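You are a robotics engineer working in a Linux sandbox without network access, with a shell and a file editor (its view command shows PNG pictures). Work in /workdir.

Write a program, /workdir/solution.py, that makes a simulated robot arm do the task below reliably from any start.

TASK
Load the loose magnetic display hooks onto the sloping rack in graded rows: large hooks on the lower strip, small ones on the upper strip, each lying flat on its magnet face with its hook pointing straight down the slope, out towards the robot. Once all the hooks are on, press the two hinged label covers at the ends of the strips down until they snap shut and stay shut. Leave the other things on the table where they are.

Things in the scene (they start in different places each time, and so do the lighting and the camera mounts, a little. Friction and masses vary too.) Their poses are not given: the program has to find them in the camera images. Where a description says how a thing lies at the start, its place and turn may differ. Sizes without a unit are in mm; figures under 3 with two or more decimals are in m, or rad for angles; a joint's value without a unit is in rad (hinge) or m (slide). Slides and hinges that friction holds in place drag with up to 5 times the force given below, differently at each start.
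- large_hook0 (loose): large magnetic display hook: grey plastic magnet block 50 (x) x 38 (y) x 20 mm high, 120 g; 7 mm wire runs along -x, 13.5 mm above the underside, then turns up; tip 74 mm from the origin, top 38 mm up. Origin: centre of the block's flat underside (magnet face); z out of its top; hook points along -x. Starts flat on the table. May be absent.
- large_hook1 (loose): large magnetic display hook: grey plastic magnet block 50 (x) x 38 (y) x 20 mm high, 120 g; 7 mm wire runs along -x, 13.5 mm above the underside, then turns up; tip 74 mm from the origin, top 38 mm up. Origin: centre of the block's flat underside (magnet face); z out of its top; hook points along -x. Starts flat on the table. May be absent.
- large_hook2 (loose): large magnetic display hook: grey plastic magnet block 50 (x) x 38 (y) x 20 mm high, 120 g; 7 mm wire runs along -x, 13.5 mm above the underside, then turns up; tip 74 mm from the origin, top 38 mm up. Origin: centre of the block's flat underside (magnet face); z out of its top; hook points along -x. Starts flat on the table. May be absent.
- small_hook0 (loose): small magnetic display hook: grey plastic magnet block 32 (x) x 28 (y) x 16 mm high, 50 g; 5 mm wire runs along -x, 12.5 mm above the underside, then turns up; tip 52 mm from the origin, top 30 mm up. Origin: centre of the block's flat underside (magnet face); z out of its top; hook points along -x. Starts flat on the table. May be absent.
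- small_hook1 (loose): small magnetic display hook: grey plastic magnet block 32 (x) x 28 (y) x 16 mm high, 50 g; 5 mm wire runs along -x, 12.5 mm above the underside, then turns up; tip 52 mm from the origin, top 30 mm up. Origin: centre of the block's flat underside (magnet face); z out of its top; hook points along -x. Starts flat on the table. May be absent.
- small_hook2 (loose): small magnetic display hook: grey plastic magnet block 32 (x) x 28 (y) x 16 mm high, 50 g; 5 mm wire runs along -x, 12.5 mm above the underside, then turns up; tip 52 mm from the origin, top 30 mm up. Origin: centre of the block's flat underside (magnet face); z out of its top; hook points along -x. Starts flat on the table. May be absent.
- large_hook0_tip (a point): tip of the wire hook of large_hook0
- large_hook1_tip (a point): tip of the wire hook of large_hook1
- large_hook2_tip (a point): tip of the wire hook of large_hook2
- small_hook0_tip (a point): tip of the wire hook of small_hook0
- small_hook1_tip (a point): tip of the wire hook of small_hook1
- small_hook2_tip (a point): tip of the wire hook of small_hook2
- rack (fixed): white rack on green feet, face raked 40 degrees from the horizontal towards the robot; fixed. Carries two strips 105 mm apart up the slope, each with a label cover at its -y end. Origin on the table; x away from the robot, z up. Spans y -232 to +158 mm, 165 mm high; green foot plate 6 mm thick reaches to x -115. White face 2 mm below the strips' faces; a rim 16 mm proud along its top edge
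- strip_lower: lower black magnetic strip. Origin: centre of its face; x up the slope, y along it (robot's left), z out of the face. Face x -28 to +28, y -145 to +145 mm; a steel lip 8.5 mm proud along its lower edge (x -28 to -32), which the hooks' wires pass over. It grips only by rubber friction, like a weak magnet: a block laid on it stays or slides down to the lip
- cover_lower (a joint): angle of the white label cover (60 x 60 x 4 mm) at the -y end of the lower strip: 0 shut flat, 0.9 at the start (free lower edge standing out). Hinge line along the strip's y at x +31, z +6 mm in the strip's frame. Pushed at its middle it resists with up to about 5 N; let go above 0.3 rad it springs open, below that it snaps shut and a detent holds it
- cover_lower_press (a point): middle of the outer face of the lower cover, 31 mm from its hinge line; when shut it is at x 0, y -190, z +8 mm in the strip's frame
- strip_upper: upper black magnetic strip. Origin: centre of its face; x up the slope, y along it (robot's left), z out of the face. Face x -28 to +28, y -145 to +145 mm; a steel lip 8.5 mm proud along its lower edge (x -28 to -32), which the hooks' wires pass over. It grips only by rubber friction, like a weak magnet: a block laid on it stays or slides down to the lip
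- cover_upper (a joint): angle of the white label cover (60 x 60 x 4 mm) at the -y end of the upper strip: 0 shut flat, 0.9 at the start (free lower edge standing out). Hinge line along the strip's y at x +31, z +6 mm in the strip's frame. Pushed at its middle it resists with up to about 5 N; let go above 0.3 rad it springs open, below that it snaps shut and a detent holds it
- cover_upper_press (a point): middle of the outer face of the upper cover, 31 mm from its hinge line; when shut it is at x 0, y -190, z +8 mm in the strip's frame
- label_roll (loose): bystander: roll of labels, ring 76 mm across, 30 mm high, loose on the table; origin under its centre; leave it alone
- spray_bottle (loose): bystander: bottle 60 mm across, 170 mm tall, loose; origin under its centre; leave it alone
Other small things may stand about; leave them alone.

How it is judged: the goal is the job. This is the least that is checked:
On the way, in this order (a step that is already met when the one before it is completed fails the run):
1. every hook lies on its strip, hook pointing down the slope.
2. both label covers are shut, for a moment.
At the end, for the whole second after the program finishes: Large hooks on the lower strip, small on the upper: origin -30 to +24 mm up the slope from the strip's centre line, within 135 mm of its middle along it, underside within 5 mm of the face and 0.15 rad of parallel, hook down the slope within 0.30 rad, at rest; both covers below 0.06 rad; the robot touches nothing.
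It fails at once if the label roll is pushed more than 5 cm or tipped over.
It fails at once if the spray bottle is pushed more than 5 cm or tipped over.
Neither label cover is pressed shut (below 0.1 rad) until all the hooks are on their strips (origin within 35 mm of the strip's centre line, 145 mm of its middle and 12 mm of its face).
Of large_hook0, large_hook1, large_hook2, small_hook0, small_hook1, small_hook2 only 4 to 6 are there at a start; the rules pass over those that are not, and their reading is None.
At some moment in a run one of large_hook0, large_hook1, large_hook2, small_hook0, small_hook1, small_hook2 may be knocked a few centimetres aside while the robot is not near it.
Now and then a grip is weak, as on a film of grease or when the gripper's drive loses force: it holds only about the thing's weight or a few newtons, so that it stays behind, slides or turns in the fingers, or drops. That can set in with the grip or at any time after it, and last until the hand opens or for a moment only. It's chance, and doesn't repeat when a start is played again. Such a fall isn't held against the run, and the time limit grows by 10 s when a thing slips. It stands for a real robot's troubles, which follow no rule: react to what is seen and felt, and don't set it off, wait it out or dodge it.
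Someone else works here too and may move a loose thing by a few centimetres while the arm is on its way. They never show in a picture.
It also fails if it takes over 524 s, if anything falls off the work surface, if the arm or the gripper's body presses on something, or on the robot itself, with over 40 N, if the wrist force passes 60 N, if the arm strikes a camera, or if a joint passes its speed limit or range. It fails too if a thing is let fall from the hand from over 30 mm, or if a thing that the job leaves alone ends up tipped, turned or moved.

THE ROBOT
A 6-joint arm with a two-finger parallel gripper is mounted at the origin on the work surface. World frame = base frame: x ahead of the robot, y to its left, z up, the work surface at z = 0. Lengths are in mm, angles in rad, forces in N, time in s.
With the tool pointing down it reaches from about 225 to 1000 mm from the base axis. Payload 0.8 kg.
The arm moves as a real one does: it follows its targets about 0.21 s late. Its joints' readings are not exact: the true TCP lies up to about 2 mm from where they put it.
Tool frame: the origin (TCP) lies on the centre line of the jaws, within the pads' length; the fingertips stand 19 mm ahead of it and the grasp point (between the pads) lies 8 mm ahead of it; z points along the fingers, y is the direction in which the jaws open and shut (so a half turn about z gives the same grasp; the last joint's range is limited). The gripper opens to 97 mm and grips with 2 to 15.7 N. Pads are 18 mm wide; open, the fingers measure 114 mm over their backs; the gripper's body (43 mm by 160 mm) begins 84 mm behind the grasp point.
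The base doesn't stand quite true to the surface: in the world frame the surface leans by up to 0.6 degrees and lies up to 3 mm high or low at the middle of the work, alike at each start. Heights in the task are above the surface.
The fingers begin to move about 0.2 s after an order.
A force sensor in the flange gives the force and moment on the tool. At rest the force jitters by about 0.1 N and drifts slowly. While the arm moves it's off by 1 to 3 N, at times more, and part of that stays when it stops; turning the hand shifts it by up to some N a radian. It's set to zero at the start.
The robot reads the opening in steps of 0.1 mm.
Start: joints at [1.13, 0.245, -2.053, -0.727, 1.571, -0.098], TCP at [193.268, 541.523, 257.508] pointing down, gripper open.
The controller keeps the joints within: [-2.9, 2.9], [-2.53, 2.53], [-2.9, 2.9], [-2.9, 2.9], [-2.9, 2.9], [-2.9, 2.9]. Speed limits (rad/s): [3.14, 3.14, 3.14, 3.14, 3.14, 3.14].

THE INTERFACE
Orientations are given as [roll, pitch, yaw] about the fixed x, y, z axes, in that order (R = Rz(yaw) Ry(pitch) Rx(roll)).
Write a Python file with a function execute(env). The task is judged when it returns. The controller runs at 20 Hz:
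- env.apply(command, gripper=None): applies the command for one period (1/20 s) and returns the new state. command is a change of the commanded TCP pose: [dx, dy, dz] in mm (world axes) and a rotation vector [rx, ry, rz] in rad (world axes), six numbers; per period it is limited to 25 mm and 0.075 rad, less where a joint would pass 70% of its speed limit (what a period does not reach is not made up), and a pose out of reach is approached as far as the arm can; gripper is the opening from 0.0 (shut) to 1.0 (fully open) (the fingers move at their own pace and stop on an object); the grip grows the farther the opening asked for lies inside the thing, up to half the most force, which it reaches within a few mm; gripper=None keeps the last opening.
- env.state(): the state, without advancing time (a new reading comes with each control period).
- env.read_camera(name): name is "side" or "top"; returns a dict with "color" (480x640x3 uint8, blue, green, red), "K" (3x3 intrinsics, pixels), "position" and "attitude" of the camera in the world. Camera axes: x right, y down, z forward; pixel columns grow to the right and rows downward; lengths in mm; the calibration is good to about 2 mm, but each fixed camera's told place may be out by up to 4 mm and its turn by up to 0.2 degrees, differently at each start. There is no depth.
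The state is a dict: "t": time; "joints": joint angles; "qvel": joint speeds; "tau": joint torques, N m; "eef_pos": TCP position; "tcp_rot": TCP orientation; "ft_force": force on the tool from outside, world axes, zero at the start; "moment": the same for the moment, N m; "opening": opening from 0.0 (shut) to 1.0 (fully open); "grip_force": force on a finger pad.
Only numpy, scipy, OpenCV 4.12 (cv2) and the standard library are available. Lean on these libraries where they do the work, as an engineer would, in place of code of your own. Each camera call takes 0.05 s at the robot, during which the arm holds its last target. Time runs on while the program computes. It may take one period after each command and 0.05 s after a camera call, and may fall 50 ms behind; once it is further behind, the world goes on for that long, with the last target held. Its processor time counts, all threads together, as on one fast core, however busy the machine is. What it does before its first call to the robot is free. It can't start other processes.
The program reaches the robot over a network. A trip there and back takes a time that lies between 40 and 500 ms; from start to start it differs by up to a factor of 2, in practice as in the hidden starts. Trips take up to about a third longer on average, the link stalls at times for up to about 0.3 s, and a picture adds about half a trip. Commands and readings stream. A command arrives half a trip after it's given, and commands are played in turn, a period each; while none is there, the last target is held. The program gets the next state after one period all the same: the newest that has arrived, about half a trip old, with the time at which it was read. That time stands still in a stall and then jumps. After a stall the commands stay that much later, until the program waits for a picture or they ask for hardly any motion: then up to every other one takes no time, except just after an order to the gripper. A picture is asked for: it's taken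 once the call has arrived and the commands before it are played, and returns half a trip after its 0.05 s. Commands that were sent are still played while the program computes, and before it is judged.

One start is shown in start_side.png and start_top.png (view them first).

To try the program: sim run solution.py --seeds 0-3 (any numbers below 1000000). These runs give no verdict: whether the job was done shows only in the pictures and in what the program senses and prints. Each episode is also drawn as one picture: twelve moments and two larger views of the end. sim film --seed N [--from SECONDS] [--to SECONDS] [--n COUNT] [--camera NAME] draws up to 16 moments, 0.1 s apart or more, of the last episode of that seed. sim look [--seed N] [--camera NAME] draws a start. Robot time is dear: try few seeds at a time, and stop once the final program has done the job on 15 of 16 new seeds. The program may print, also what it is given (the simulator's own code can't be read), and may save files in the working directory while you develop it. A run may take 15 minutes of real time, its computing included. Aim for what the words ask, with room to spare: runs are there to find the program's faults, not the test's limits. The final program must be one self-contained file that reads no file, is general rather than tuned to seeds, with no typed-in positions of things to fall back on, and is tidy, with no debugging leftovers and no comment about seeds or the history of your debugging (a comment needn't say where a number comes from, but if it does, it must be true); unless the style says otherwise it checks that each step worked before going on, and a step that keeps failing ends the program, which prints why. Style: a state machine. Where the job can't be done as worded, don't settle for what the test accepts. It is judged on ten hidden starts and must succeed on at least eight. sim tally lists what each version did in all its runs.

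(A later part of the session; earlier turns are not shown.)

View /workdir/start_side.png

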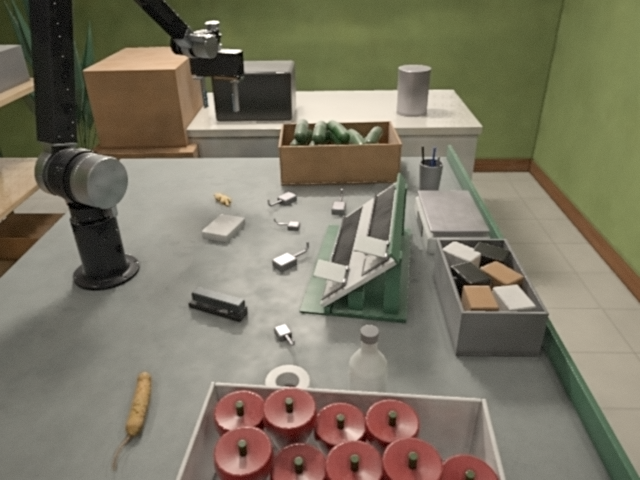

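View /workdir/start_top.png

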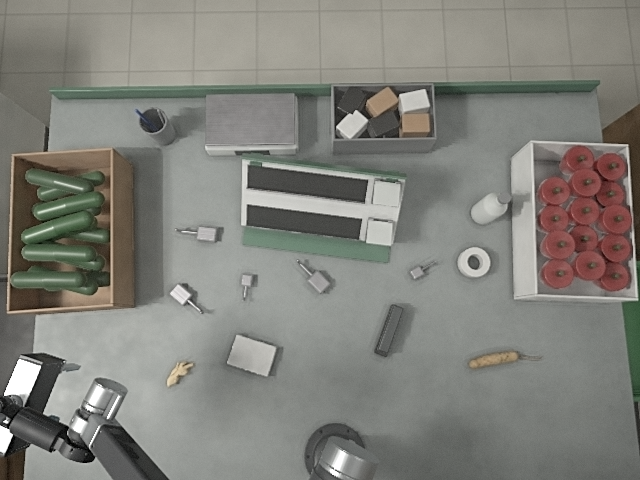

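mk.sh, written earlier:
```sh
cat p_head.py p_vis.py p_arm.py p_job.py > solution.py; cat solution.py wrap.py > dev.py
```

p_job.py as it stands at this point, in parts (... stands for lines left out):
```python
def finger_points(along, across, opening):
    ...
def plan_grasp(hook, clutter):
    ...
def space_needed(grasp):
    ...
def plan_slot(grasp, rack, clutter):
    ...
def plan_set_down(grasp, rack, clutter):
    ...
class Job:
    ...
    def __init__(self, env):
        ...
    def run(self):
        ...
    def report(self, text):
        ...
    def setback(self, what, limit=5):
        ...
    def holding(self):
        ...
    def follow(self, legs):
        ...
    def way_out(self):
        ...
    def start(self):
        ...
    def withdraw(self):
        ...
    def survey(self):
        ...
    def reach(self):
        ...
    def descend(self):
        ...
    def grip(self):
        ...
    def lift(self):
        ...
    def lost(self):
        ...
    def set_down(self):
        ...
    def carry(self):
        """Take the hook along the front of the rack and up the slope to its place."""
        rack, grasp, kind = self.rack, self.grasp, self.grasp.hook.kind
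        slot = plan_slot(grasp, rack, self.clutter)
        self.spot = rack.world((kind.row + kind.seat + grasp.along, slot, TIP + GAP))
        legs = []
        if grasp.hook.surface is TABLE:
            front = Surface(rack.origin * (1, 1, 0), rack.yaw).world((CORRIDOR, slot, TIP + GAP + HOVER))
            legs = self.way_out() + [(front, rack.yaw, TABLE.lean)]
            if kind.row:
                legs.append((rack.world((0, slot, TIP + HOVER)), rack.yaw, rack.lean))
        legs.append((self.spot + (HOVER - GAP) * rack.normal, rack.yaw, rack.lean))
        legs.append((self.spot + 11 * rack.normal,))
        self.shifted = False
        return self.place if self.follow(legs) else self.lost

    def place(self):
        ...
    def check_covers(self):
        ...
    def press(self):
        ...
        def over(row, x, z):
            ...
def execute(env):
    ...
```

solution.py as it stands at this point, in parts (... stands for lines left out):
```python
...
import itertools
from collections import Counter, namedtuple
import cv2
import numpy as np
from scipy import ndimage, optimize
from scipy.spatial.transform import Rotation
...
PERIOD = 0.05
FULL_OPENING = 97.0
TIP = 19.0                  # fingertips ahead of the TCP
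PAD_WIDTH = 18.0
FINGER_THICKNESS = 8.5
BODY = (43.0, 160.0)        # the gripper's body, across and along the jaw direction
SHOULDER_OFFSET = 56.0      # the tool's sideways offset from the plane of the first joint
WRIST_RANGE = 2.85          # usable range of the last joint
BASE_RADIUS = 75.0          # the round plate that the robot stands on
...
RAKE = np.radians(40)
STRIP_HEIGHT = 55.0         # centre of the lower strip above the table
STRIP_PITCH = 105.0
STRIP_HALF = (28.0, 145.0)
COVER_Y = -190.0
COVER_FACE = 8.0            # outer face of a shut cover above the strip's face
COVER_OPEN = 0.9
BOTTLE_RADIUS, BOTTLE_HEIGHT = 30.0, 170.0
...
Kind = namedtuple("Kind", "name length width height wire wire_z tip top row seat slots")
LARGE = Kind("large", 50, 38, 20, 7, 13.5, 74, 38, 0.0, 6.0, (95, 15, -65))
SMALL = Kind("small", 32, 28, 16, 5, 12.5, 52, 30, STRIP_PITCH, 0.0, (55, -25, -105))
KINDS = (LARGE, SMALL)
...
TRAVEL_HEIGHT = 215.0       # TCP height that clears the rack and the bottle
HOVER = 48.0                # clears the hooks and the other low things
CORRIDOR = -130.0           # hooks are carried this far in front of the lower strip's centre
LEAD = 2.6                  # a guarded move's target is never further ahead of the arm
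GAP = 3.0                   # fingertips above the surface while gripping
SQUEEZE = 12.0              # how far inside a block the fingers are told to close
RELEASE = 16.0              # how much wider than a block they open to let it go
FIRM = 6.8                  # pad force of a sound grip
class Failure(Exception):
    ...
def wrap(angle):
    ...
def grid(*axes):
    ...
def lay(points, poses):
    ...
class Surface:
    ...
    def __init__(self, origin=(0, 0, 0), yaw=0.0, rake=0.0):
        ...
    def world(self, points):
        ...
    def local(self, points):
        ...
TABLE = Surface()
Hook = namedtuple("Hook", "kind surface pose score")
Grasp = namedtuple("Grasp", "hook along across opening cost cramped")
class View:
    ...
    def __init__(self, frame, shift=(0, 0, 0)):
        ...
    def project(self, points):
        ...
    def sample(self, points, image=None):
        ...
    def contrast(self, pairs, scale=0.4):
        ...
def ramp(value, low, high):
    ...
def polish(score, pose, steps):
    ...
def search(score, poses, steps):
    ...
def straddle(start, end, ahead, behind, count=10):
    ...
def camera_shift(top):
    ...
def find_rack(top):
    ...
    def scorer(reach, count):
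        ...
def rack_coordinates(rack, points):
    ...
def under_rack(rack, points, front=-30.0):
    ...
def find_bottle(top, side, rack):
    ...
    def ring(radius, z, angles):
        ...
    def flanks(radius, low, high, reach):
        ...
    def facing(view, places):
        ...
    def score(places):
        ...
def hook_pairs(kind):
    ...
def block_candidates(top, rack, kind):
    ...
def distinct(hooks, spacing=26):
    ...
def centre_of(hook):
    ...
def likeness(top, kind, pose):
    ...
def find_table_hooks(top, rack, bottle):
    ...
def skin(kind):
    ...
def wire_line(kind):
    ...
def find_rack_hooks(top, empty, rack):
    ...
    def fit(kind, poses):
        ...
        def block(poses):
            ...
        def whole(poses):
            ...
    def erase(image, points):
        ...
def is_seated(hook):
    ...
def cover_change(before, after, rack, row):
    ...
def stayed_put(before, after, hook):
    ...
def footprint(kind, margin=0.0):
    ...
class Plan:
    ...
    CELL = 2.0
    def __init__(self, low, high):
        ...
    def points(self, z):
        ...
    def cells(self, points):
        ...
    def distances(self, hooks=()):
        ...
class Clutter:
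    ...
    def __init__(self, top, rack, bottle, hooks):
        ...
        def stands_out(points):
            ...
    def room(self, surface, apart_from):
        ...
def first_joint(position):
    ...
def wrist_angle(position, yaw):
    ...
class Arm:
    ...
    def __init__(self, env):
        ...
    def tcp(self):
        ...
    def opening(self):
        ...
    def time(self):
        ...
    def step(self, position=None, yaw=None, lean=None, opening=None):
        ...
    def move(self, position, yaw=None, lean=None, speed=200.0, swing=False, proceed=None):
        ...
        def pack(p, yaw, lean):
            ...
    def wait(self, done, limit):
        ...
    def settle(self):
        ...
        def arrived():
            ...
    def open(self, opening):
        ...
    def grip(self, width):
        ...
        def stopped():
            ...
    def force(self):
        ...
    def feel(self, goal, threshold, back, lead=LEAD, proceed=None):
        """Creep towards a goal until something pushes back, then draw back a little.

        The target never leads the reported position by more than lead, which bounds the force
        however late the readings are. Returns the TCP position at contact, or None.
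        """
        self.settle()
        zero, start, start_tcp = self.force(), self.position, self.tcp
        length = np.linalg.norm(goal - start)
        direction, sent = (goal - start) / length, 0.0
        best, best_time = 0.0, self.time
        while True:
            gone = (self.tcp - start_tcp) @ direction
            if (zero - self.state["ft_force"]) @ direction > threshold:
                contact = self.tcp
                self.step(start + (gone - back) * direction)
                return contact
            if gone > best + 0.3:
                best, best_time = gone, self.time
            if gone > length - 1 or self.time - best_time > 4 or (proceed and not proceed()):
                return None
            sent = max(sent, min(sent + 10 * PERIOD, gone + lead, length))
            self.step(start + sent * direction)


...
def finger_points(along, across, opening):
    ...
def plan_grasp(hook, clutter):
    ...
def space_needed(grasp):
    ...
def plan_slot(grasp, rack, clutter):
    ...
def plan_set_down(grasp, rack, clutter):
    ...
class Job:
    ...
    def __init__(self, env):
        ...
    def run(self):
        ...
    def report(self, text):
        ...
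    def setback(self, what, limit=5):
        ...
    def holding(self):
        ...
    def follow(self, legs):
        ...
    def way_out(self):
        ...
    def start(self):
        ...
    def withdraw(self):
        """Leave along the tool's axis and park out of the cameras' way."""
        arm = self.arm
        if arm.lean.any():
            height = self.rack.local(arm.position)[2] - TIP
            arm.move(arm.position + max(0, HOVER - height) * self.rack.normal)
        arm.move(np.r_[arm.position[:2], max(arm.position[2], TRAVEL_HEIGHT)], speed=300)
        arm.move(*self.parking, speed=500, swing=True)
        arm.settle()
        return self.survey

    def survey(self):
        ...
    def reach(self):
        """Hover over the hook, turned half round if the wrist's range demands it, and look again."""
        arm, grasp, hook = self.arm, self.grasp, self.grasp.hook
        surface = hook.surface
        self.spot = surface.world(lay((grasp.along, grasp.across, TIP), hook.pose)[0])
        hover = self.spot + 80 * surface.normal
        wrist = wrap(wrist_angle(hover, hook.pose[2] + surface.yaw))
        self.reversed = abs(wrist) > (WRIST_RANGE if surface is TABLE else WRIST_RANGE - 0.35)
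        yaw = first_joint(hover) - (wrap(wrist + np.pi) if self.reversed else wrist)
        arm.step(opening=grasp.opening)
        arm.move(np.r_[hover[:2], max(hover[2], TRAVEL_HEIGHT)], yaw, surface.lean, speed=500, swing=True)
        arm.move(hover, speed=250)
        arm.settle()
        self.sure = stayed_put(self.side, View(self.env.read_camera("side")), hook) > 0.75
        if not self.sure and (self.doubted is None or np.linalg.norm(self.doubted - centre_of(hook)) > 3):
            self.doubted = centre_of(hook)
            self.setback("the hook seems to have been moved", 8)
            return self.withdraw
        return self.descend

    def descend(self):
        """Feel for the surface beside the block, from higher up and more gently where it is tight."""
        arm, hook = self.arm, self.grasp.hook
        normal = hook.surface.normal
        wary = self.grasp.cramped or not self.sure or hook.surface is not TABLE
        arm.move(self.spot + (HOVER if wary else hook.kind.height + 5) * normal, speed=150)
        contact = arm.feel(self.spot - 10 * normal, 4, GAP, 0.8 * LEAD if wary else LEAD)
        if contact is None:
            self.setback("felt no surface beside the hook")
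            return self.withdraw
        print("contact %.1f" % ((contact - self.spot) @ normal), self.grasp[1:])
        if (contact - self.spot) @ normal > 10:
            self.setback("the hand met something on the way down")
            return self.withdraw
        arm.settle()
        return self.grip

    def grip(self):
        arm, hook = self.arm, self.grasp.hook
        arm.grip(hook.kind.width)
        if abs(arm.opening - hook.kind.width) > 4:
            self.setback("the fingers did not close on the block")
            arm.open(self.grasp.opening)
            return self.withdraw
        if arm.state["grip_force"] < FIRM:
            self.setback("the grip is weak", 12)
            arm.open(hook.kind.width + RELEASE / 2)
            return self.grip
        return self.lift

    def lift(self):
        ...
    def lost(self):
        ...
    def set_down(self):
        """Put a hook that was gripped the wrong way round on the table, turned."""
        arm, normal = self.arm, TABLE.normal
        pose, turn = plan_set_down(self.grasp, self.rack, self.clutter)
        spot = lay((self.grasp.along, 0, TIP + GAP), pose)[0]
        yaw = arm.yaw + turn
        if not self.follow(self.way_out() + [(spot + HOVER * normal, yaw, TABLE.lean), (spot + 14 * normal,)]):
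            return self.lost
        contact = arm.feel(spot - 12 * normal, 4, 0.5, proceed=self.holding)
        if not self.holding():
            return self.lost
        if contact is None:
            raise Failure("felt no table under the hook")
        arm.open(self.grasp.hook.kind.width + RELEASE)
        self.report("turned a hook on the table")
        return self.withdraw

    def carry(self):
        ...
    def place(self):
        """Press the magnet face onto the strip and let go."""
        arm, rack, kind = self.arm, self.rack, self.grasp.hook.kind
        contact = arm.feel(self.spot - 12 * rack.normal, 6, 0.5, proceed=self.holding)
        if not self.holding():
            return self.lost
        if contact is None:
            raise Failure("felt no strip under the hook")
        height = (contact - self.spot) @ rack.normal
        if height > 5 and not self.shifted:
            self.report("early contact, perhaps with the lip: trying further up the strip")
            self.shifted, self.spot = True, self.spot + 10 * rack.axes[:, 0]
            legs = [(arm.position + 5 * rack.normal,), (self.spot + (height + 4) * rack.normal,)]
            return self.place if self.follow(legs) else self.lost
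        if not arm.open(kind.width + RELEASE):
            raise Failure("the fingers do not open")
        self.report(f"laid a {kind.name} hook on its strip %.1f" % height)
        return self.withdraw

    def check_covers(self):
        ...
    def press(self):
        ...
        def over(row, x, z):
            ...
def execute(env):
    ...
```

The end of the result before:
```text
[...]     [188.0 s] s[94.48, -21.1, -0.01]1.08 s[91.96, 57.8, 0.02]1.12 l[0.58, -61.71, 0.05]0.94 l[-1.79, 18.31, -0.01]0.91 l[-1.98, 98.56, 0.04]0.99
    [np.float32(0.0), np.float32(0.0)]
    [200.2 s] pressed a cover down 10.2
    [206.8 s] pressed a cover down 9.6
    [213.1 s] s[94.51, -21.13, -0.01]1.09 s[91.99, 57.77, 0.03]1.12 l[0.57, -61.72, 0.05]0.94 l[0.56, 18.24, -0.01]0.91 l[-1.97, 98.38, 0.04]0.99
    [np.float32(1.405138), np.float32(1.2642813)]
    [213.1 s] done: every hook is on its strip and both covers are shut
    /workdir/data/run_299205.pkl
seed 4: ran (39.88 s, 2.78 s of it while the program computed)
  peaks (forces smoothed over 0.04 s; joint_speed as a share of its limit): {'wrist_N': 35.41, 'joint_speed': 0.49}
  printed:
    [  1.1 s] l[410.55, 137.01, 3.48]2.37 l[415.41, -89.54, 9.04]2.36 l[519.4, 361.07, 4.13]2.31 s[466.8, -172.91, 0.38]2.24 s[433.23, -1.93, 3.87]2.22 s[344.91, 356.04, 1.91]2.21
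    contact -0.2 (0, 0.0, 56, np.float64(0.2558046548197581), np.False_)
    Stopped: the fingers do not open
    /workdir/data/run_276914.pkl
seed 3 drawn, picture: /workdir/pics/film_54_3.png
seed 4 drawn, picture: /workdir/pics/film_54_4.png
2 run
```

```bash
cd /workdir; cat > lg.py <<'E'
import pickle,sys,numpy as np
np.set_printoptions(precision=2,suppress=True,linewidth=200)
pics,log=pickle.load(open('data/run_%s.pkl'%sys.argv[1],'rb'))
for c,g,s in log[::int(sys.argv[4])]:
    if float(sys.argv[2])<s['t']<float(sys.argv[3]): print('%.2f'%s['t'],c[:3],g,s['eef_pos'],s['ft_force'],'%.1f %.1f'%(s['opening']*97,s['grip_force']))
E
python3 lg.py 276914 34 41 3
```

View /workdir/pics/film_54_3.png

```text
34.15 [ 0.26 -0.04 -0.31] None [662.11 160.5  139.48] [ 0.22  4.96 -3.12] 28.1 7.8
34.30 [ 0.13 -0.02 -0.15] None [662.44 160.51 139.03] [-0.04  4.79 -2.86] 28.1 7.8
34.48 [ 0.03 -0.   -0.04] None [662.63 160.48 138.85] [ 0.16  4.83 -3.21] 28.1 7.8
34.64 [ 0.1  -0.01 -0.12] None [662.93 160.42 138.49] [-0.03  5.03 -2.96] 28.1 7.8
34.79 [ 0.07 -0.01 -0.09] None [663.1  160.38 138.27] [-2.88  4.68 -1.01] 28.1 7.8
34.93 [-1.96  0.29  2.36] None [663.22 160.3  138.13] [-6.8   3.77  1.67] 28.1 7.8
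35.10 [0. 0. 0.] None [663.24 160.28 138.04] [-10.13   4.1    4.78] 28.1 7.9
35.22 [0. 0. 0.] None [663.24 160.27 138.04] [-10.99   4.06   5.47] 28.1 7.9
35.33 [0. 0. 0.] None [663.25 160.27 138.02] [-11.95   3.59   6.55] 28.1 7.9
35.55 [0. 0. 0.] None [663.48 160.24 137.88] [-13.17   3.11   6.95] 28.1 7.9
35.69 [0. 0. 0.] None [663.48 160.24 137.88] [-13.3    2.73   6.74] 28.1 7.9
35.79 [0. 0. 0.] None [663.48 157.95 137.86] [-24.77  -7.42   9.  ] 35.9 12.1
35.94 [0. 0. 0.] None [663.32 156.76 137.81] [-26.71  -6.35  14.04] 38.4 14.3
36.09 [0. 0. 0.] None [663.3  156.69 137.82] [-26.46  -5.95  13.64] 38.5 14.1
36.30 [0. 0. 0.] None [663.3  156.68 137.82] [-26.27  -6.21  13.74] 38.6 14.1
36.45 [0. 0. 0.] None [663.3  156.69 137.81] [-26.34  -5.98  13.53] 38.6 14.1
36.57 [0. 0. 0.] None [663.3  156.69 137.81] [-26.2   -6.05  13.74] 38.6 14.1
36.75 [0. 0. 0.] None [663.3  156.68 137.81] [-26.5   -6.18  13.57] 38.6 14.1
36.91 [0. 0. 0.] None [663.3  156.68 137.81] [-26.17  -6.45  13.57] 38.6 14.1
37.04 [0. 0. 0.] None [663.3  156.68 137.82] [-26.31  -6.04  13.6 ] 38.6 14.1
37.21 [0. 0. 0.] None [663.3  156.69 137.82] [-26.17  -5.91  13.76] 38.6 14.1
37.27 [0. 0. 0.] None [663.3  156.69 137.82] [-26.38  -6.09  13.72] 38.6 14.1
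37.46 [0. 0. 0.] None [663.3  156.69 137.81] [-26.62  -6.09  13.49] 38.6 14.1
37.61 [0. 0. 0.] None [663.3  156.69 137.81] [-26.38  -6.36  13.52] 38.6 14.1
37.79 [0. 0. 0.] None [663.3  156.68 137.81] [-26.26  -6.25  13.37] 38.6 14.1
37.89 [0. 0. 0.] None [663.3  156.68 137.81] [-26.13  -6.1   13.57] 38.6 14.1
```

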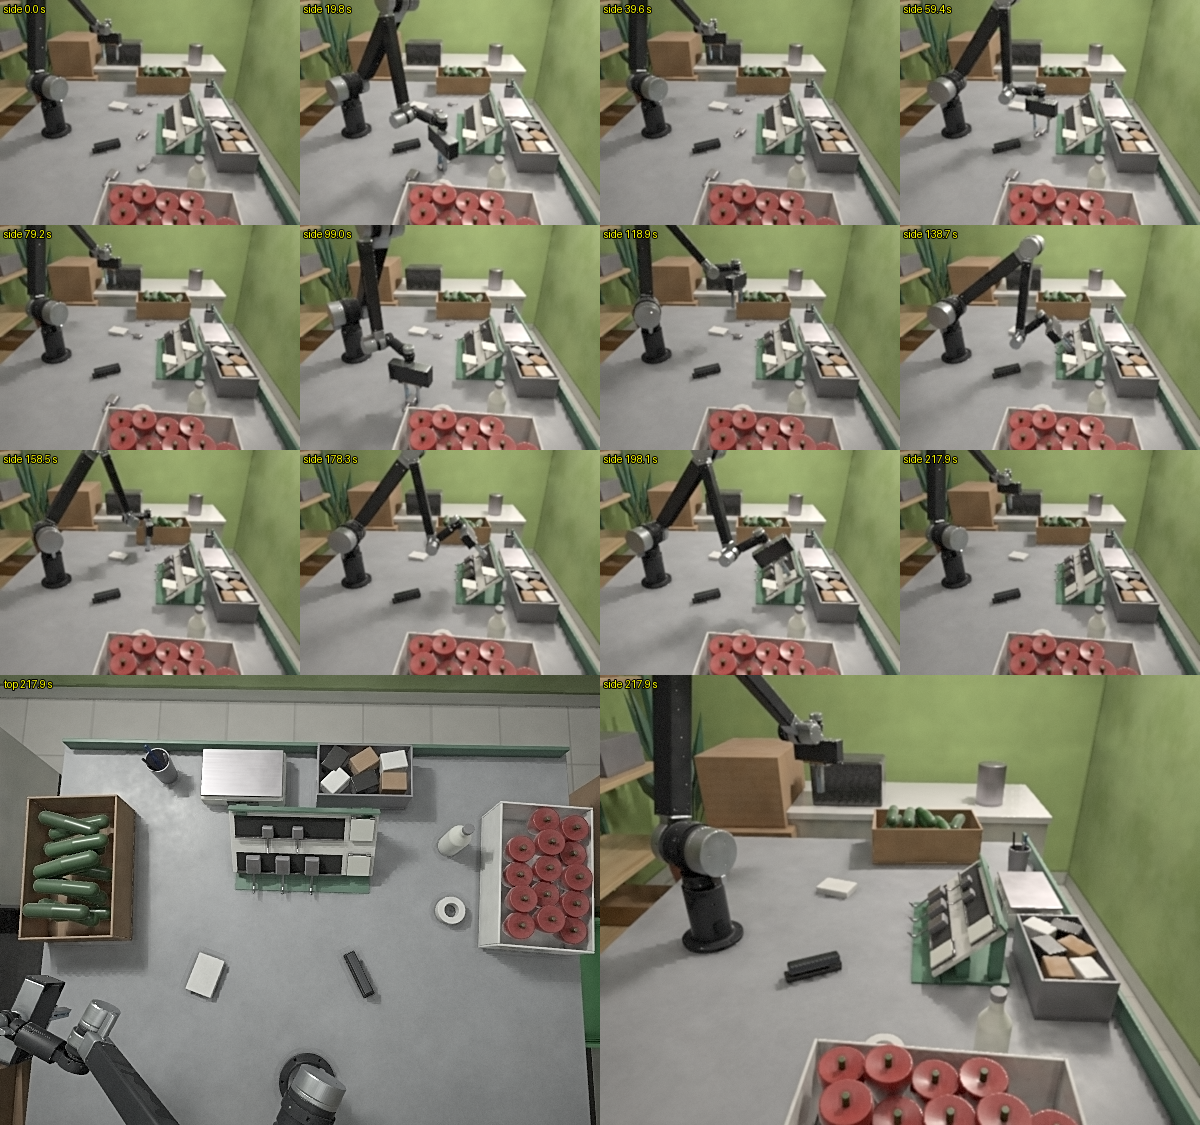

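```bash
cd /workdir; python3 - <<'E'
s=open('p_arm.py').read()
s=s.replace("""                self.step(start + (gone - back) * direction)
""","""                # Joint friction swallows a small retreat, so break free first and then come back.
                self.step(start + (gone - 6) * direction)
                self.wait(lambda: (contact - self.tcp) @ direction > 1, 2.0)
                self.move(start + (gone - back) * direction)
                self.settle()
""")
open('p_arm.py','w').write(s)
s=open('p_job.py').read()
s=s.replace("""        arm.settle()
        return self.grip

""","""        return self.grip

""").replace("4, 0.5, proceed","4, 1.5, proceed").replace("6, 0.5, proceed","6, 1.5, proceed")
open('p_job.py','w').write(s)
E
sh mk.sh; cat > dropx.py <<'E'

_Job=Job
class Job(_Job):
    rng=np.random.default_rng(5)
    def setback(s,w,limit=0): s.report(w)
    def descend(s):
        h=s.grasp.hook
        if h.surface is TABLE and not s.grasp.cramped and rack_coordinates(s.rack,centre_of(h))[0]<-110:
            s.arm.move(s.spot+(0,0,3),speed=100); s.arm.settle(); return s.grip
        return super().descend()
    def survey(s):
        if s.arm.time>400: return None
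        s.total=Counter(); r=super().survey()
        return r if r==s.reach else None
    def carry(s):
        s.at=s.rng.uniform(-200,s.grasp.hook.kind.row-25); s.done=s.grasp.hook.surface is not TABLE; s.n=0; s.m=s.rng.integers(3,40); s.early=s.rng.random()<.3
        s.carrying=True; r=super().carry(); s.carrying=False; return r
    def holding(s):
        if getattr(s,'carrying',0) and not s.done:
            s.n+=1
            if (s.n>s.m if s.early else s.arm.lean.any() and s.rack.local(s.arm.position)[0]>max(s.at,-95+(s.at+200)*.1)):
                s.done=True; s.report('DROP %s at %s'%(s.grasp.hook.kind.name,s.rack.local(s.arm.position).round())); s.arm.step(opening=s.grasp.hook.kind.width+3); s.t0=s.arm.time
                s.dropped=True
            return True
        if getattr(s,'dropped',0) and s.arm.time>s.t0+.6: s.dropped=False; return False
        return super().holding()
E
cat solution.py dropx.py wrap.py > drop.py; sim run drop.py --seeds 1,3 | cut -c1-260
```

```text
seed 1: stopped at 112.91 s: the force at the wrist passed 60 N (112.91 s, 12.31 s of it while the program computed)
  peaks (forces smoothed over 0.04 s; joint_speed as a share of its limit): {'wrist_N': 60.13, 'joint_speed': 0.56}; upsets: ['small_hook0 knocked at 44.2 s']
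  printed:
    [  0.9 s] s[439.14, 120.99, 5.46]2.37 l[410.07, -382.97, 4.55]2.36 s[314.82, 307.76, 1.9]2.33 s[453.84, -38.4, 0.77]2.31 l[511.28, 303.08, 7.19]2.28
    [ 15.4 s] DROP small at [29. 55. 67.]
    [ 16.0 s] the hook slipped from the fingers
    [ 20.8 s] l[410.08, -382.88, 4.55]2.38 s[314.77, 307.76, 1.9]2.33 s[439.13, 121.01, 5.46]2.33 l[511.31, 303.11, 7.19]2.28
    [ 34.5 s] DROP small at [-25.  55.  75.]
    [ 35.2 s] the hook slipped from the fingers
    [ 40.3 s] l[410.14, -382.87, 4.55]2.38 s[314.88, 307.68, 1.9]2.32 l[511.27, 303.08, 7.19]2.28 s[521.35, 93.25, 6.08]1.89 s[275.29, -214.51, 3.71]1.04
    [ 52.7 s] DROP small at [-120.  150.  121.]
    [ 53.4 s] the hook slipped from the fingers
    [ 58.3 s] l[410.05, -382.96, 4.55]2.36 l[511.29, 303.06, 7.19]2.19 s[521.35, 93.23, 6.08]1.88 s[423.94, 194.04, 4.06]1.83 s[273.71, -214.75, 3.71]1.00
    [ 74.8 s] DROP small at [-89.  55.  95.]
    [ 75.5 s] the hook slipped from the fingers
    [ 80.7 s] l[410.07, -382.9, 4.55]2.38 l[511.29, 303.16, 7.19]2.27 s[398.61, 84.9, 1.7]2.03 s[521.33, 92.99, 6.08]1.81 s[435.61, 72.77, 0.3]1.29 s[272.82, -215.31, 3.71]1.03
    [ 95.3 s] DROP small at [-12.  55.  71.]
    [ 96.0 s] the hook slipped from the fingers
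    [100.8 s] l[410.04, -382.87, 4.55]2.37 l[511.26, 303.1, 7.19]2.29 s[459.8, 60.9, 1.14]1.88 s[521.36, 93.21, 6.09]1.71
    /workdir/data/run_276297.pkl
seed 3: stopped at 321.86 s: the force at the wrist passed 60 N (321.86 s, 35.08 s of it while the program computed)
  peaks (forces smoothed over 0.04 s; joint_speed as a share of its limit): {'wrist_N': 61.19, 'joint_speed': 0.55}; upsets: ['large_hook0 was moved 25 mm at 6.9 s', 'small_hook2 knocked at 41.4 s']
  printed:
    [  0.9 s] s[472.73, 329.9, 2.86]2.28 l[451.17, -14.5, 7.47]2.27 l[349.82, -312.28, 1.27]2.16 s[459.22, -261.62, 3.75]2.15 l[403.2, 226.49, 5.78]1.81
    [ 19.4 s] DROP small at [29. 55. 67.]
    [ 20.0 s] the hook slipped from the fingers
    [ 24.8 s] l[438.62, 6.94, 1.18]2.30 s[472.74, 329.89, 2.86]2.29 s[457.05, 101.68, 5.21]2.24 l[349.75, -312.34, 1.28]2.16 l[403.2, 226.5, 5.78]1.81
    [ 38.3 s] DROP small at [-85. 169.  91.]
    [ 38.9 s] the hook slipped from the fingers
    [ 43.7 s] l[438.69, 6.9, 1.18]2.28 s[438.59, 292.49, 1.56]2.28 s[457.03, 101.63, 5.21]2.25 l[349.85, -312.26, 1.27]2.18 l[402.67, 226.7, 5.81]1.75
    [ 56.2 s] DROP small at [-95. 105.  99.]
    [ 56.9 s] the hook slipped from the fingers
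    [ 61.8 s] l[438.68, 6.95, 1.18]2.31 l[349.81, -312.33, 1.27]2.18 l[402.7, 226.65, 5.81]1.83 s[458.6, 103.04, 5.51]1.76 s[473.2, 164.12, 0.63]1.73
    [ 74.3 s] DROP small at [-89.  55.  95.]
    [ 75.0 s] the hook slipped from the fingers
    [ 79.9 s] l[438.66, 6.89, 1.18]2.29 l[349.95, -312.26, 1.27]2.17 s[456.83, 102.4, 5.57]2.08 l[402.62, 226.67, 5.81]1.84 s[494.18, 152.59, 4.29]1.35
    [ 93.6 s] DROP small at [-12.  55.  71.]
    [ 94.3 s] the hook slipped from the fingers
    [ 99.3 s] l[438.66, 6.97, 1.18]2.30 l[349.79, -312.3, 1.28]2.19 s[477.45, 107.73, 6.15]2.03 l[402.61, 226.68, 5.81]1.84 s[493.15, 153.09, 4.27]1.37
    contact 20.4 (0, 9.0, 86, np.float64(0.5118268729137747), np.False_)
    [111.4 s] the hand met something on the way down
    [115.5 s] l[438.62, 6.96, 1.18]2.29 l[349.83, -312.27, 1.27]2.18 s[477.38, 107.77, 6.15]2.04 l[402.74, 226.68, 5.81]1.83 s[492.77, 152.99, 4.3]1.25
    contact 20.4 (0, 12.0, 80, np.float64(0.4326825204321376), np.False_)
    [127.7 s] the hand met something on the way down
    [131.7 s] l[438.67, 6.96, 1.18]2.29 l[349.89, -312.36, 1.27]2.19 s[477.45, 107.73, 6.15]2.04 l[402.7, 226.64, 5.8]1.83 s[491.97, 152.93, 4.34]1.20
    contact 20.4 (0, 9.0, 86, np.float64(0.5118268729137747), np.False_)
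    [144.0 s] the hand met something on the way down
    [148.0 s] l[438.71, 6.91, 7.46]2.29 l[349.85, -312.28, 1.27]2.17 s[477.38, 107.81, 6.15]2.03 l[402.69, 226.69, 5.81]1.83 s[491.48, 152.67, 4.36]1.26
    contact 20.6 (0, 12.0, 80, np.float64(0.45405144625586785), np.False_)
    [160.2 s] the hand met something on the way down
    [164.3 s] l[438.64, 6.96, 7.46]2.29 l[349.79, -312.32, 1.28]2.16 s[477.39, 107.77, 6.15]2.03 l[402.69, 226.69, 5.81]1.84 s[490.4, 152.27, 4.35]1.29
    contact -0.9 (0, 17.0, 90, np.float64(0.537038628098454), np.False_)
    [182.7 s] the fingers did not close on the block
    [187.6 s] l[438.66, 6.91, 1.18]2.28 l[349.83, -312.31, 1.27]2.17 s[478.61, 110.85, 6.11]2.00 l[402.7, 226.69, 5.81]1.83 s[494.92, 140.09, 7.65]1.13
    contact 19.3 (0, 7.0, 70, np.float64(0.3781641333275006), np.False_)
    [200.0 s] the hand met something on the way down
    [204.0 s] l[438.67, 6.94, 1.18]2.29 l[349.78, -312.31, 1.28]2.17 s[478.85, 110.67, 6.12]1.94 l[402.58, 226.65, 5.8]1.83 s[494.19, 140.03, 7.68]1.07
    contact 19.0 (0, 4.0, 76, np.float64(0.4236954952730603), np.False_)
    [216.7 s] the hand met something on the way down
    [220.8 s] l[438.74, 6.97, 7.46]2.29 l[349.79, -312.32, 1.28]2.17 s[477.97, 109.02, 6.15]2.05 l[402.63, 226.66, 5.81]1.83 s[492.95, 138.27, 1.41]1.05
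    contact 19.4 (0, 0.0, 56, np.float64(0.2461927761604223), np.False_)
    [233.4 s] the hand met something on the way down
    [237.4 s] l[438.63, 6.91, 1.18]2.29 l[349.83, -312.35, 1.27]2.16 s[477.86, 109.02, 6.15]2.03 l[402.68, 226.62, 5.8]1.83 s[492.42, 138.7, 1.43]1.08
    contact 18.9 (0, 7.0, 70, np.float64(0.3998948280276903), np.False_)
    [250.1 s] the hand met something on the way down
    [254.1 s] l[438.6, 6.96, 7.46]2.29 l[349.72, -312.34, 1.28]2.17 s[477.41, 107.17, 6.16]2.08 l[402.61, 226.68, 5.81]1.83 s[491.54, 137.39, 1.44]1.09
    contact 19.2 (0, 7.0, 70, np.float64(0.4020815304038484), np.False_)
    [266.6 s] the hand met something on the way down
    [270.7 s] l[438.73, 6.9, 1.18]2.27 l[349.8, -312.34, 1.28]2.15 s[477.43, 106.86, 6.18]2.09 l[402.61, 226.68, 5.81]1.83 s[490.46, 137.32, 1.47]1.04
    contact 13.1 (0, 12.0, 80, np.float64(0.43346621576848987), np.False_)
    [284.8 s] the hand met something on the way down
    [288.9 s] l[438.72, 6.92, 1.18]2.29 l[349.78, -312.33, 1.28]2.18 s[477.6, 106.88, 6.18]2.08 l[402.65, 226.62, 5.8]1.83 s[492.36, 137.64, 4.58]1.38
    contact -0.9 (0, 12.0, 80, np.float64(0.43478862972410215), np.False_)
    [307.7 s] the fingers did not close on the block
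    [312.6 s] l[438.66, 6.91, 1.18]2.29 l[349.72, -312.31, 1.28]2.16 s[476.61, 104.56, 6.15]2.10 l[402.72, 226.65, 5.81]1.84 s[493.71, 134.52, 7.64]1.06
    /workdir/data/run_299205.pkl
seed 1 drawn, picture: /workdir/pics/film_56_1.png
seed 3 drawn, picture: /workdir/pics/film_56_3.png
2 run
```

```bash
cd /workdir; cat > sv.py <<'E'
from solution import *
import pickle,sys
f=sys.argv[1]; ts=[float(t) for t in sys.argv[2:]]
pics,log=pickle.load(open('data/run_%s.pkl'%f,'rb'))
sh=camera_shift(View(pics[0][1])); E=View(pics[0][1],sh); rk=find_rack(E); T=[]
S=[j for j,p in enumerate(pics) if j and p[0]=='top' and p[2]['eef_pos'][1]>530]
if ts: S=[min(S,key=lambda j:abs(pics[j][2]['t']-t)) for t in ts]
for j in S:
    r=[]
    for k,(w,h) in ((j,(75,70)),(j+1,(75,70))):
        v=View(pics[k][1]); x,y=v.project(rk.origin-(40,0,30)).astype(int)
        r.append(cv2.resize(pics[k][1]['color'][y-h:y+h-10,x-w:x+w],None,fx=3,fy=3,interpolation=cv2.INTER_CUBIC))
    t=np.hstack(r); cv2.putText(t,'%.0f'%pics[j][2]['t'],(0,16),0,.6,(0,0,255),2); T.append(t)
if len(T)%2: T.append(T[0]*0)
cv2.imwrite('pics/z_%s.png'%f,np.vstack([np.hstack(T[i:i+2]) for i in range(0,len(T),2)]))
E
python3 sv.py 276297 21 40 58 81 101; python3 sv.py 299205 25 44 62 80 99 312
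```

View /workdir/pics/z_276297.png

View /workdir/pics/z_299205.png

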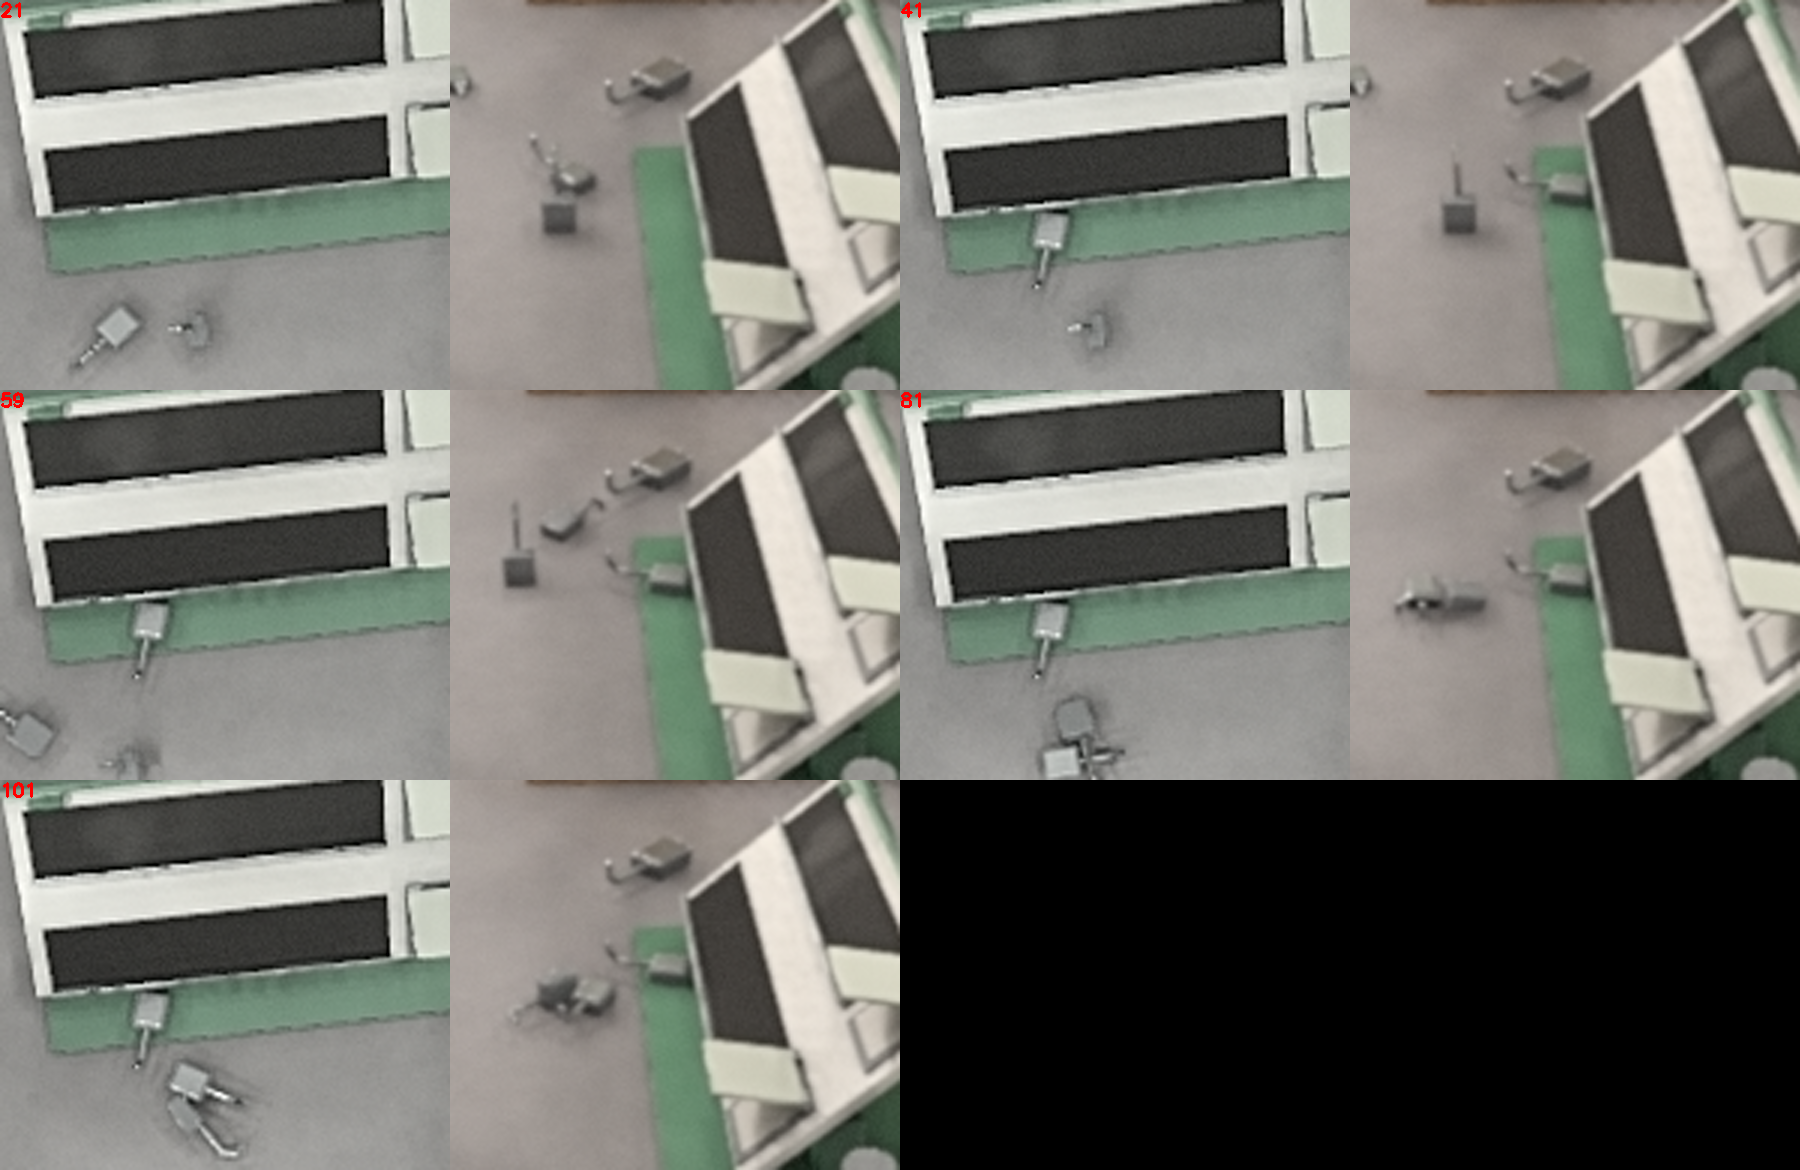

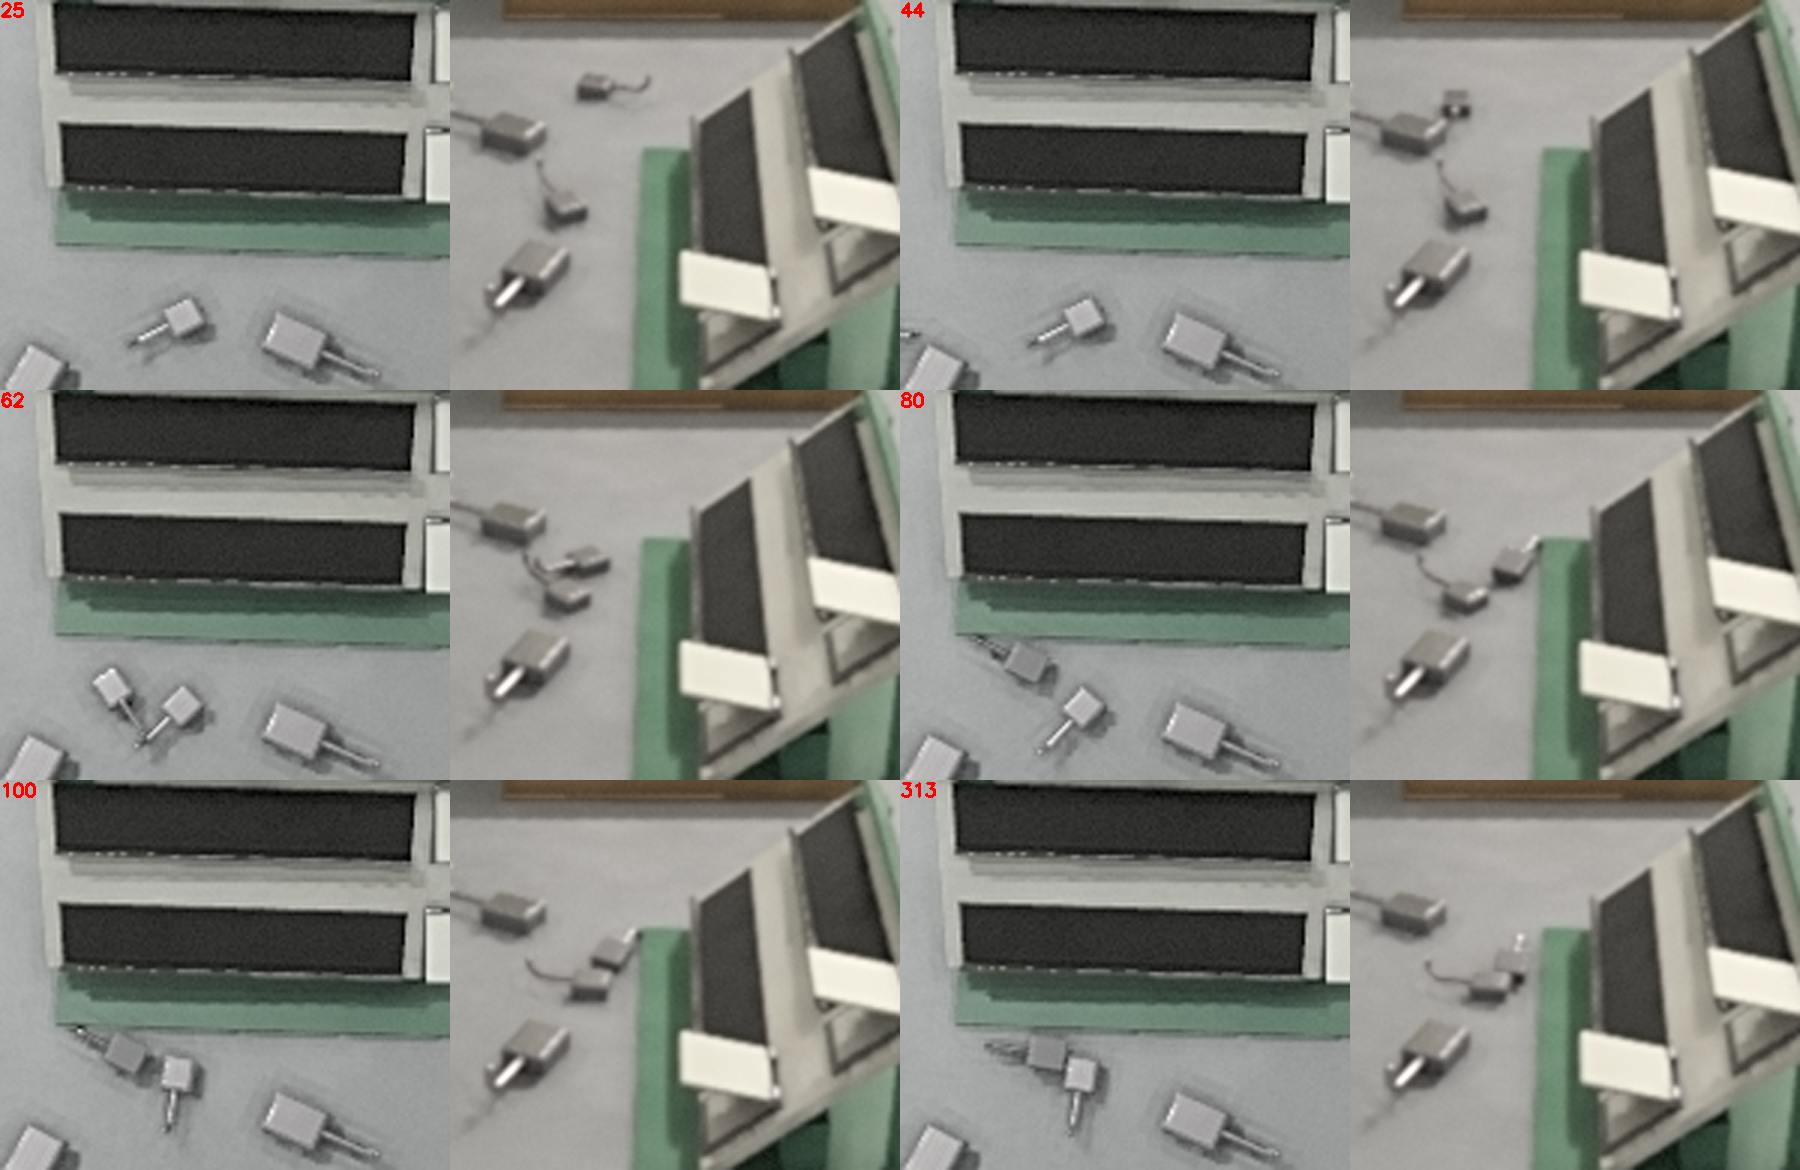

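```bash
cd /workdir; python3 - <<'E'
s=open('p_job.py').read()
a=s.index("        legs = []\n        if grasp.hook.surface is TABLE"); b=s.index("        self.shifted = False")
s=s[:a]+'''        above = self.spot + (HOVER - GAP) * rack.normal
        if grasp.hook.surface is TABLE:
            front = Surface(rack.origin * (1, 1, 0), rack.yaw).world((CORRIDOR, slot, TIP + GAP + HOVER))
            lane = grid(np.arange(-30, kind.row, 5), slot + np.arange(-25, 26, 5), [0])
            clear = self.clutter.room(rack, grasp.hook)(lane).min() > 5
            legs = self.way_out() + [(front, rack.yaw, TABLE.lean)]
            legs.append((rack.world((0, slot, TIP + GAP + (20 if clear else HOVER))), rack.yaw, rack.lean))
            legs += [] if clear else [(above,)]
        else:
            legs = [(above, rack.yaw)]
        legs.append((self.spot + 12 * rack.normal,))
'''+s[b:]
open('p_job.py','w').write(s)
E
sh mk.sh; sim run dev.py --seeds 4-9 | grep -v '\] [sl]\[\|contact' | cut -c1-220
```

```text
seed 4: ran (397.64 s, 23.86 s of it while the program computed)
  peaks (forces smoothed over 0.04 s; joint_speed as a share of its limit): {'wrist_N': 42.74, 'joint_speed': 0.55}
  printed:
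    [ 40.7 s] laid a small hook on its strip 0.7
    [ 86.3 s] laid a small hook on its strip 0.4
    [129.1 s] laid a small hook on its strip 0.3
    [175.0 s] laid a large hook on its strip 0.0
    [216.8 s] turned a hook on the table
    [259.6 s] turned a hook on the table
    [306.3 s] laid a large hook on its strip -0.1
    [351.4 s] laid a large hook on its strip -0.3
    [np.float32(0.0), np.float32(0.0)]
    [374.0 s] pressed a cover down 8.0
    [385.1 s] pressed a cover down 7.4
    [np.float32(0.84706736), np.float32(0.9144378)]
    [391.6 s] done: every hook is on its strip and both covers are shut
    /workdir/data/run_276914.pkl
seed 5: ran (227.97 s, 15.98 s of it while the program computed)
  peaks (forces smoothed over 0.04 s; joint_speed as a share of its limit): {'wrist_N': 38.37, 'joint_speed': 0.56}; upsets: ['small_hook2 knocked at 76.4 s']
  printed:
    [ 35.8 s] laid a small hook on its strip 0.4
    [ 73.8 s] laid a small hook on its strip 0.4
    [111.4 s] laid a large hook on its strip -0.3
    [147.0 s] laid a large hook on its strip -0.2
    [186.3 s] laid a large hook on its strip -0.4
    [np.float32(0.0), np.float32(0.0)]
    [207.0 s] pressed a cover down 8.3
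    [216.5 s] pressed a cover down 7.7
    [np.float32(1.0097966), np.float32(0.9591155)]
    [222.8 s] done: every hook is on its strip and both covers are shut
    /workdir/data/run_285269.pkl
seed 6: ran (370.74 s, 22.66 s of it while the program computed)
  peaks (forces smoothed over 0.04 s; joint_speed as a share of its limit): {'wrist_N': 36.49, 'joint_speed': 0.56}; upsets: ['large_hook0 knocked at 21.8 s']
  printed:
    [ 40.3 s] laid a small hook on its strip 0.9
    [ 84.4 s] laid a small hook on its strip 1.4
    [128.5 s] laid a small hook on its strip 2.0
    [157.9 s] the hook slipped from the fingers
    [201.1 s] laid a large hook on its strip -0.1
    [241.4 s] turned a hook on the table
    [284.8 s] laid a large hook on its strip 0.5
    [326.8 s] laid a large hook on its strip 1.0
    [np.float32(0.0), np.float32(0.0)]
    [348.5 s] pressed a cover down 10.4
    [358.6 s] pressed a cover down 9.8
    [np.float32(0.9486561), np.float32(1.1418247)]
    [365.0 s] done: every hook is on its strip and both covers are shut
    /workdir/data/run_313313.pkl
seed 7: ran (255.94 s, 14.84 s of it while the program computed)
  peaks (forces smoothed over 0.04 s; joint_speed as a share of its limit): {'wrist_N': 39.45, 'joint_speed': 0.57}; upsets: ['large_hook2 knocked at 33.3 s']
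  printed:
    [ 41.3 s] laid a small hook on its strip -0.2
    [ 80.9 s] turned a hook on the table
    [123.4 s] laid a small hook on its strip 0.1
    [167.3 s] laid a large hook on its strip -0.9
    [211.6 s] laid a large hook on its strip -0.4
    [np.float32(0.0), np.float32(0.0)]
    [233.4 s] pressed a cover down 9.2
    [243.9 s] pressed a cover down 8.5
    [np.float32(0.99140596), np.float32(1.0530739)]
    [250.5 s] done: every hook is on its strip and both covers are shut
    /workdir/data/run_273705.pkl
seed 8: ran (318.44 s, 20.33 s of it while the program computed)
  peaks (forces smoothed over 0.04 s; joint_speed as a share of its limit): {'wrist_N': 36.81, 'joint_speed': 0.54}; upsets: ['small_hook0 knocked at 38.1 s', 'large_hook0 was moved 16 mm at 179.1 s']
  printed:
    [ 35.6 s] laid a small hook on its strip 0.5
    [ 82.4 s] laid a small hook on its strip 0.4
    [123.5 s] laid a small hook on its strip 1.0
    [165.0 s] laid a large hook on its strip 0.0
    [180.4 s] the hook seems to have been moved
    [229.6 s] laid a large hook on its strip 0.1
    [275.1 s] laid a large hook on its strip 0.3
    [np.float32(0.0), np.float32(0.0)]
    [296.0 s] pressed a cover down 9.3
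    [306.5 s] pressed a cover down 8.7
    [np.float32(0.91363096), np.float32(0.89250946)]
    [312.9 s] done: every hook is on its strip and both covers are shut
    /workdir/data/run_307293.pkl
seed 9: ran (332.23 s, 20.76 s of it while the program computed)
  peaks (forces smoothed over 0.04 s; joint_speed as a share of its limit): {'wrist_N': 38.04, 'joint_speed': 0.55}; upsets: ['large_hook0 was moved 22 mm at 30.2 s', 'small_hook2 knocked at 44.5 s']
  printed:
    [ 22.3 s] the grip is weak
    [ 24.7 s] the grip is weak
    [ 42.0 s] laid a small hook on its strip 0.6
    [ 84.0 s] laid a small hook on its strip 0.3
    [126.6 s] laid a small hook on its strip 0.6
    [167.7 s] laid a large hook on its strip -0.3
    [208.3 s] laid a large hook on its strip 0.2
    [247.0 s] turned a hook on the table
    [288.8 s] laid a large hook on its strip 0.1
    [np.float32(0.0), np.float32(0.0)]
    [310.1 s] pressed a cover down 8.7
    [320.4 s] pressed a cover down 8.1
    [np.float32(0.8054495), np.float32(0.7359886)]
    [326.5 s] done: every hook is on its strip and both covers are shut
    /workdir/data/run_284333.pkl
seed 4 drawn, picture: /workdir/pics/film_62_4.png
seed 5 drawn, picture: /workdir/pics/film_62_5.png
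seed 6 drawn, picture: /workdir/pics/film_62_6.png
seed 7 drawn, picture: /workdir/pics/film_62_7.png
seed 8 drawn, picture: /workdir/pics/film_62_8.png
seed 9 drawn, picture: /workdir/pics/film_62_9.png
6 run
```

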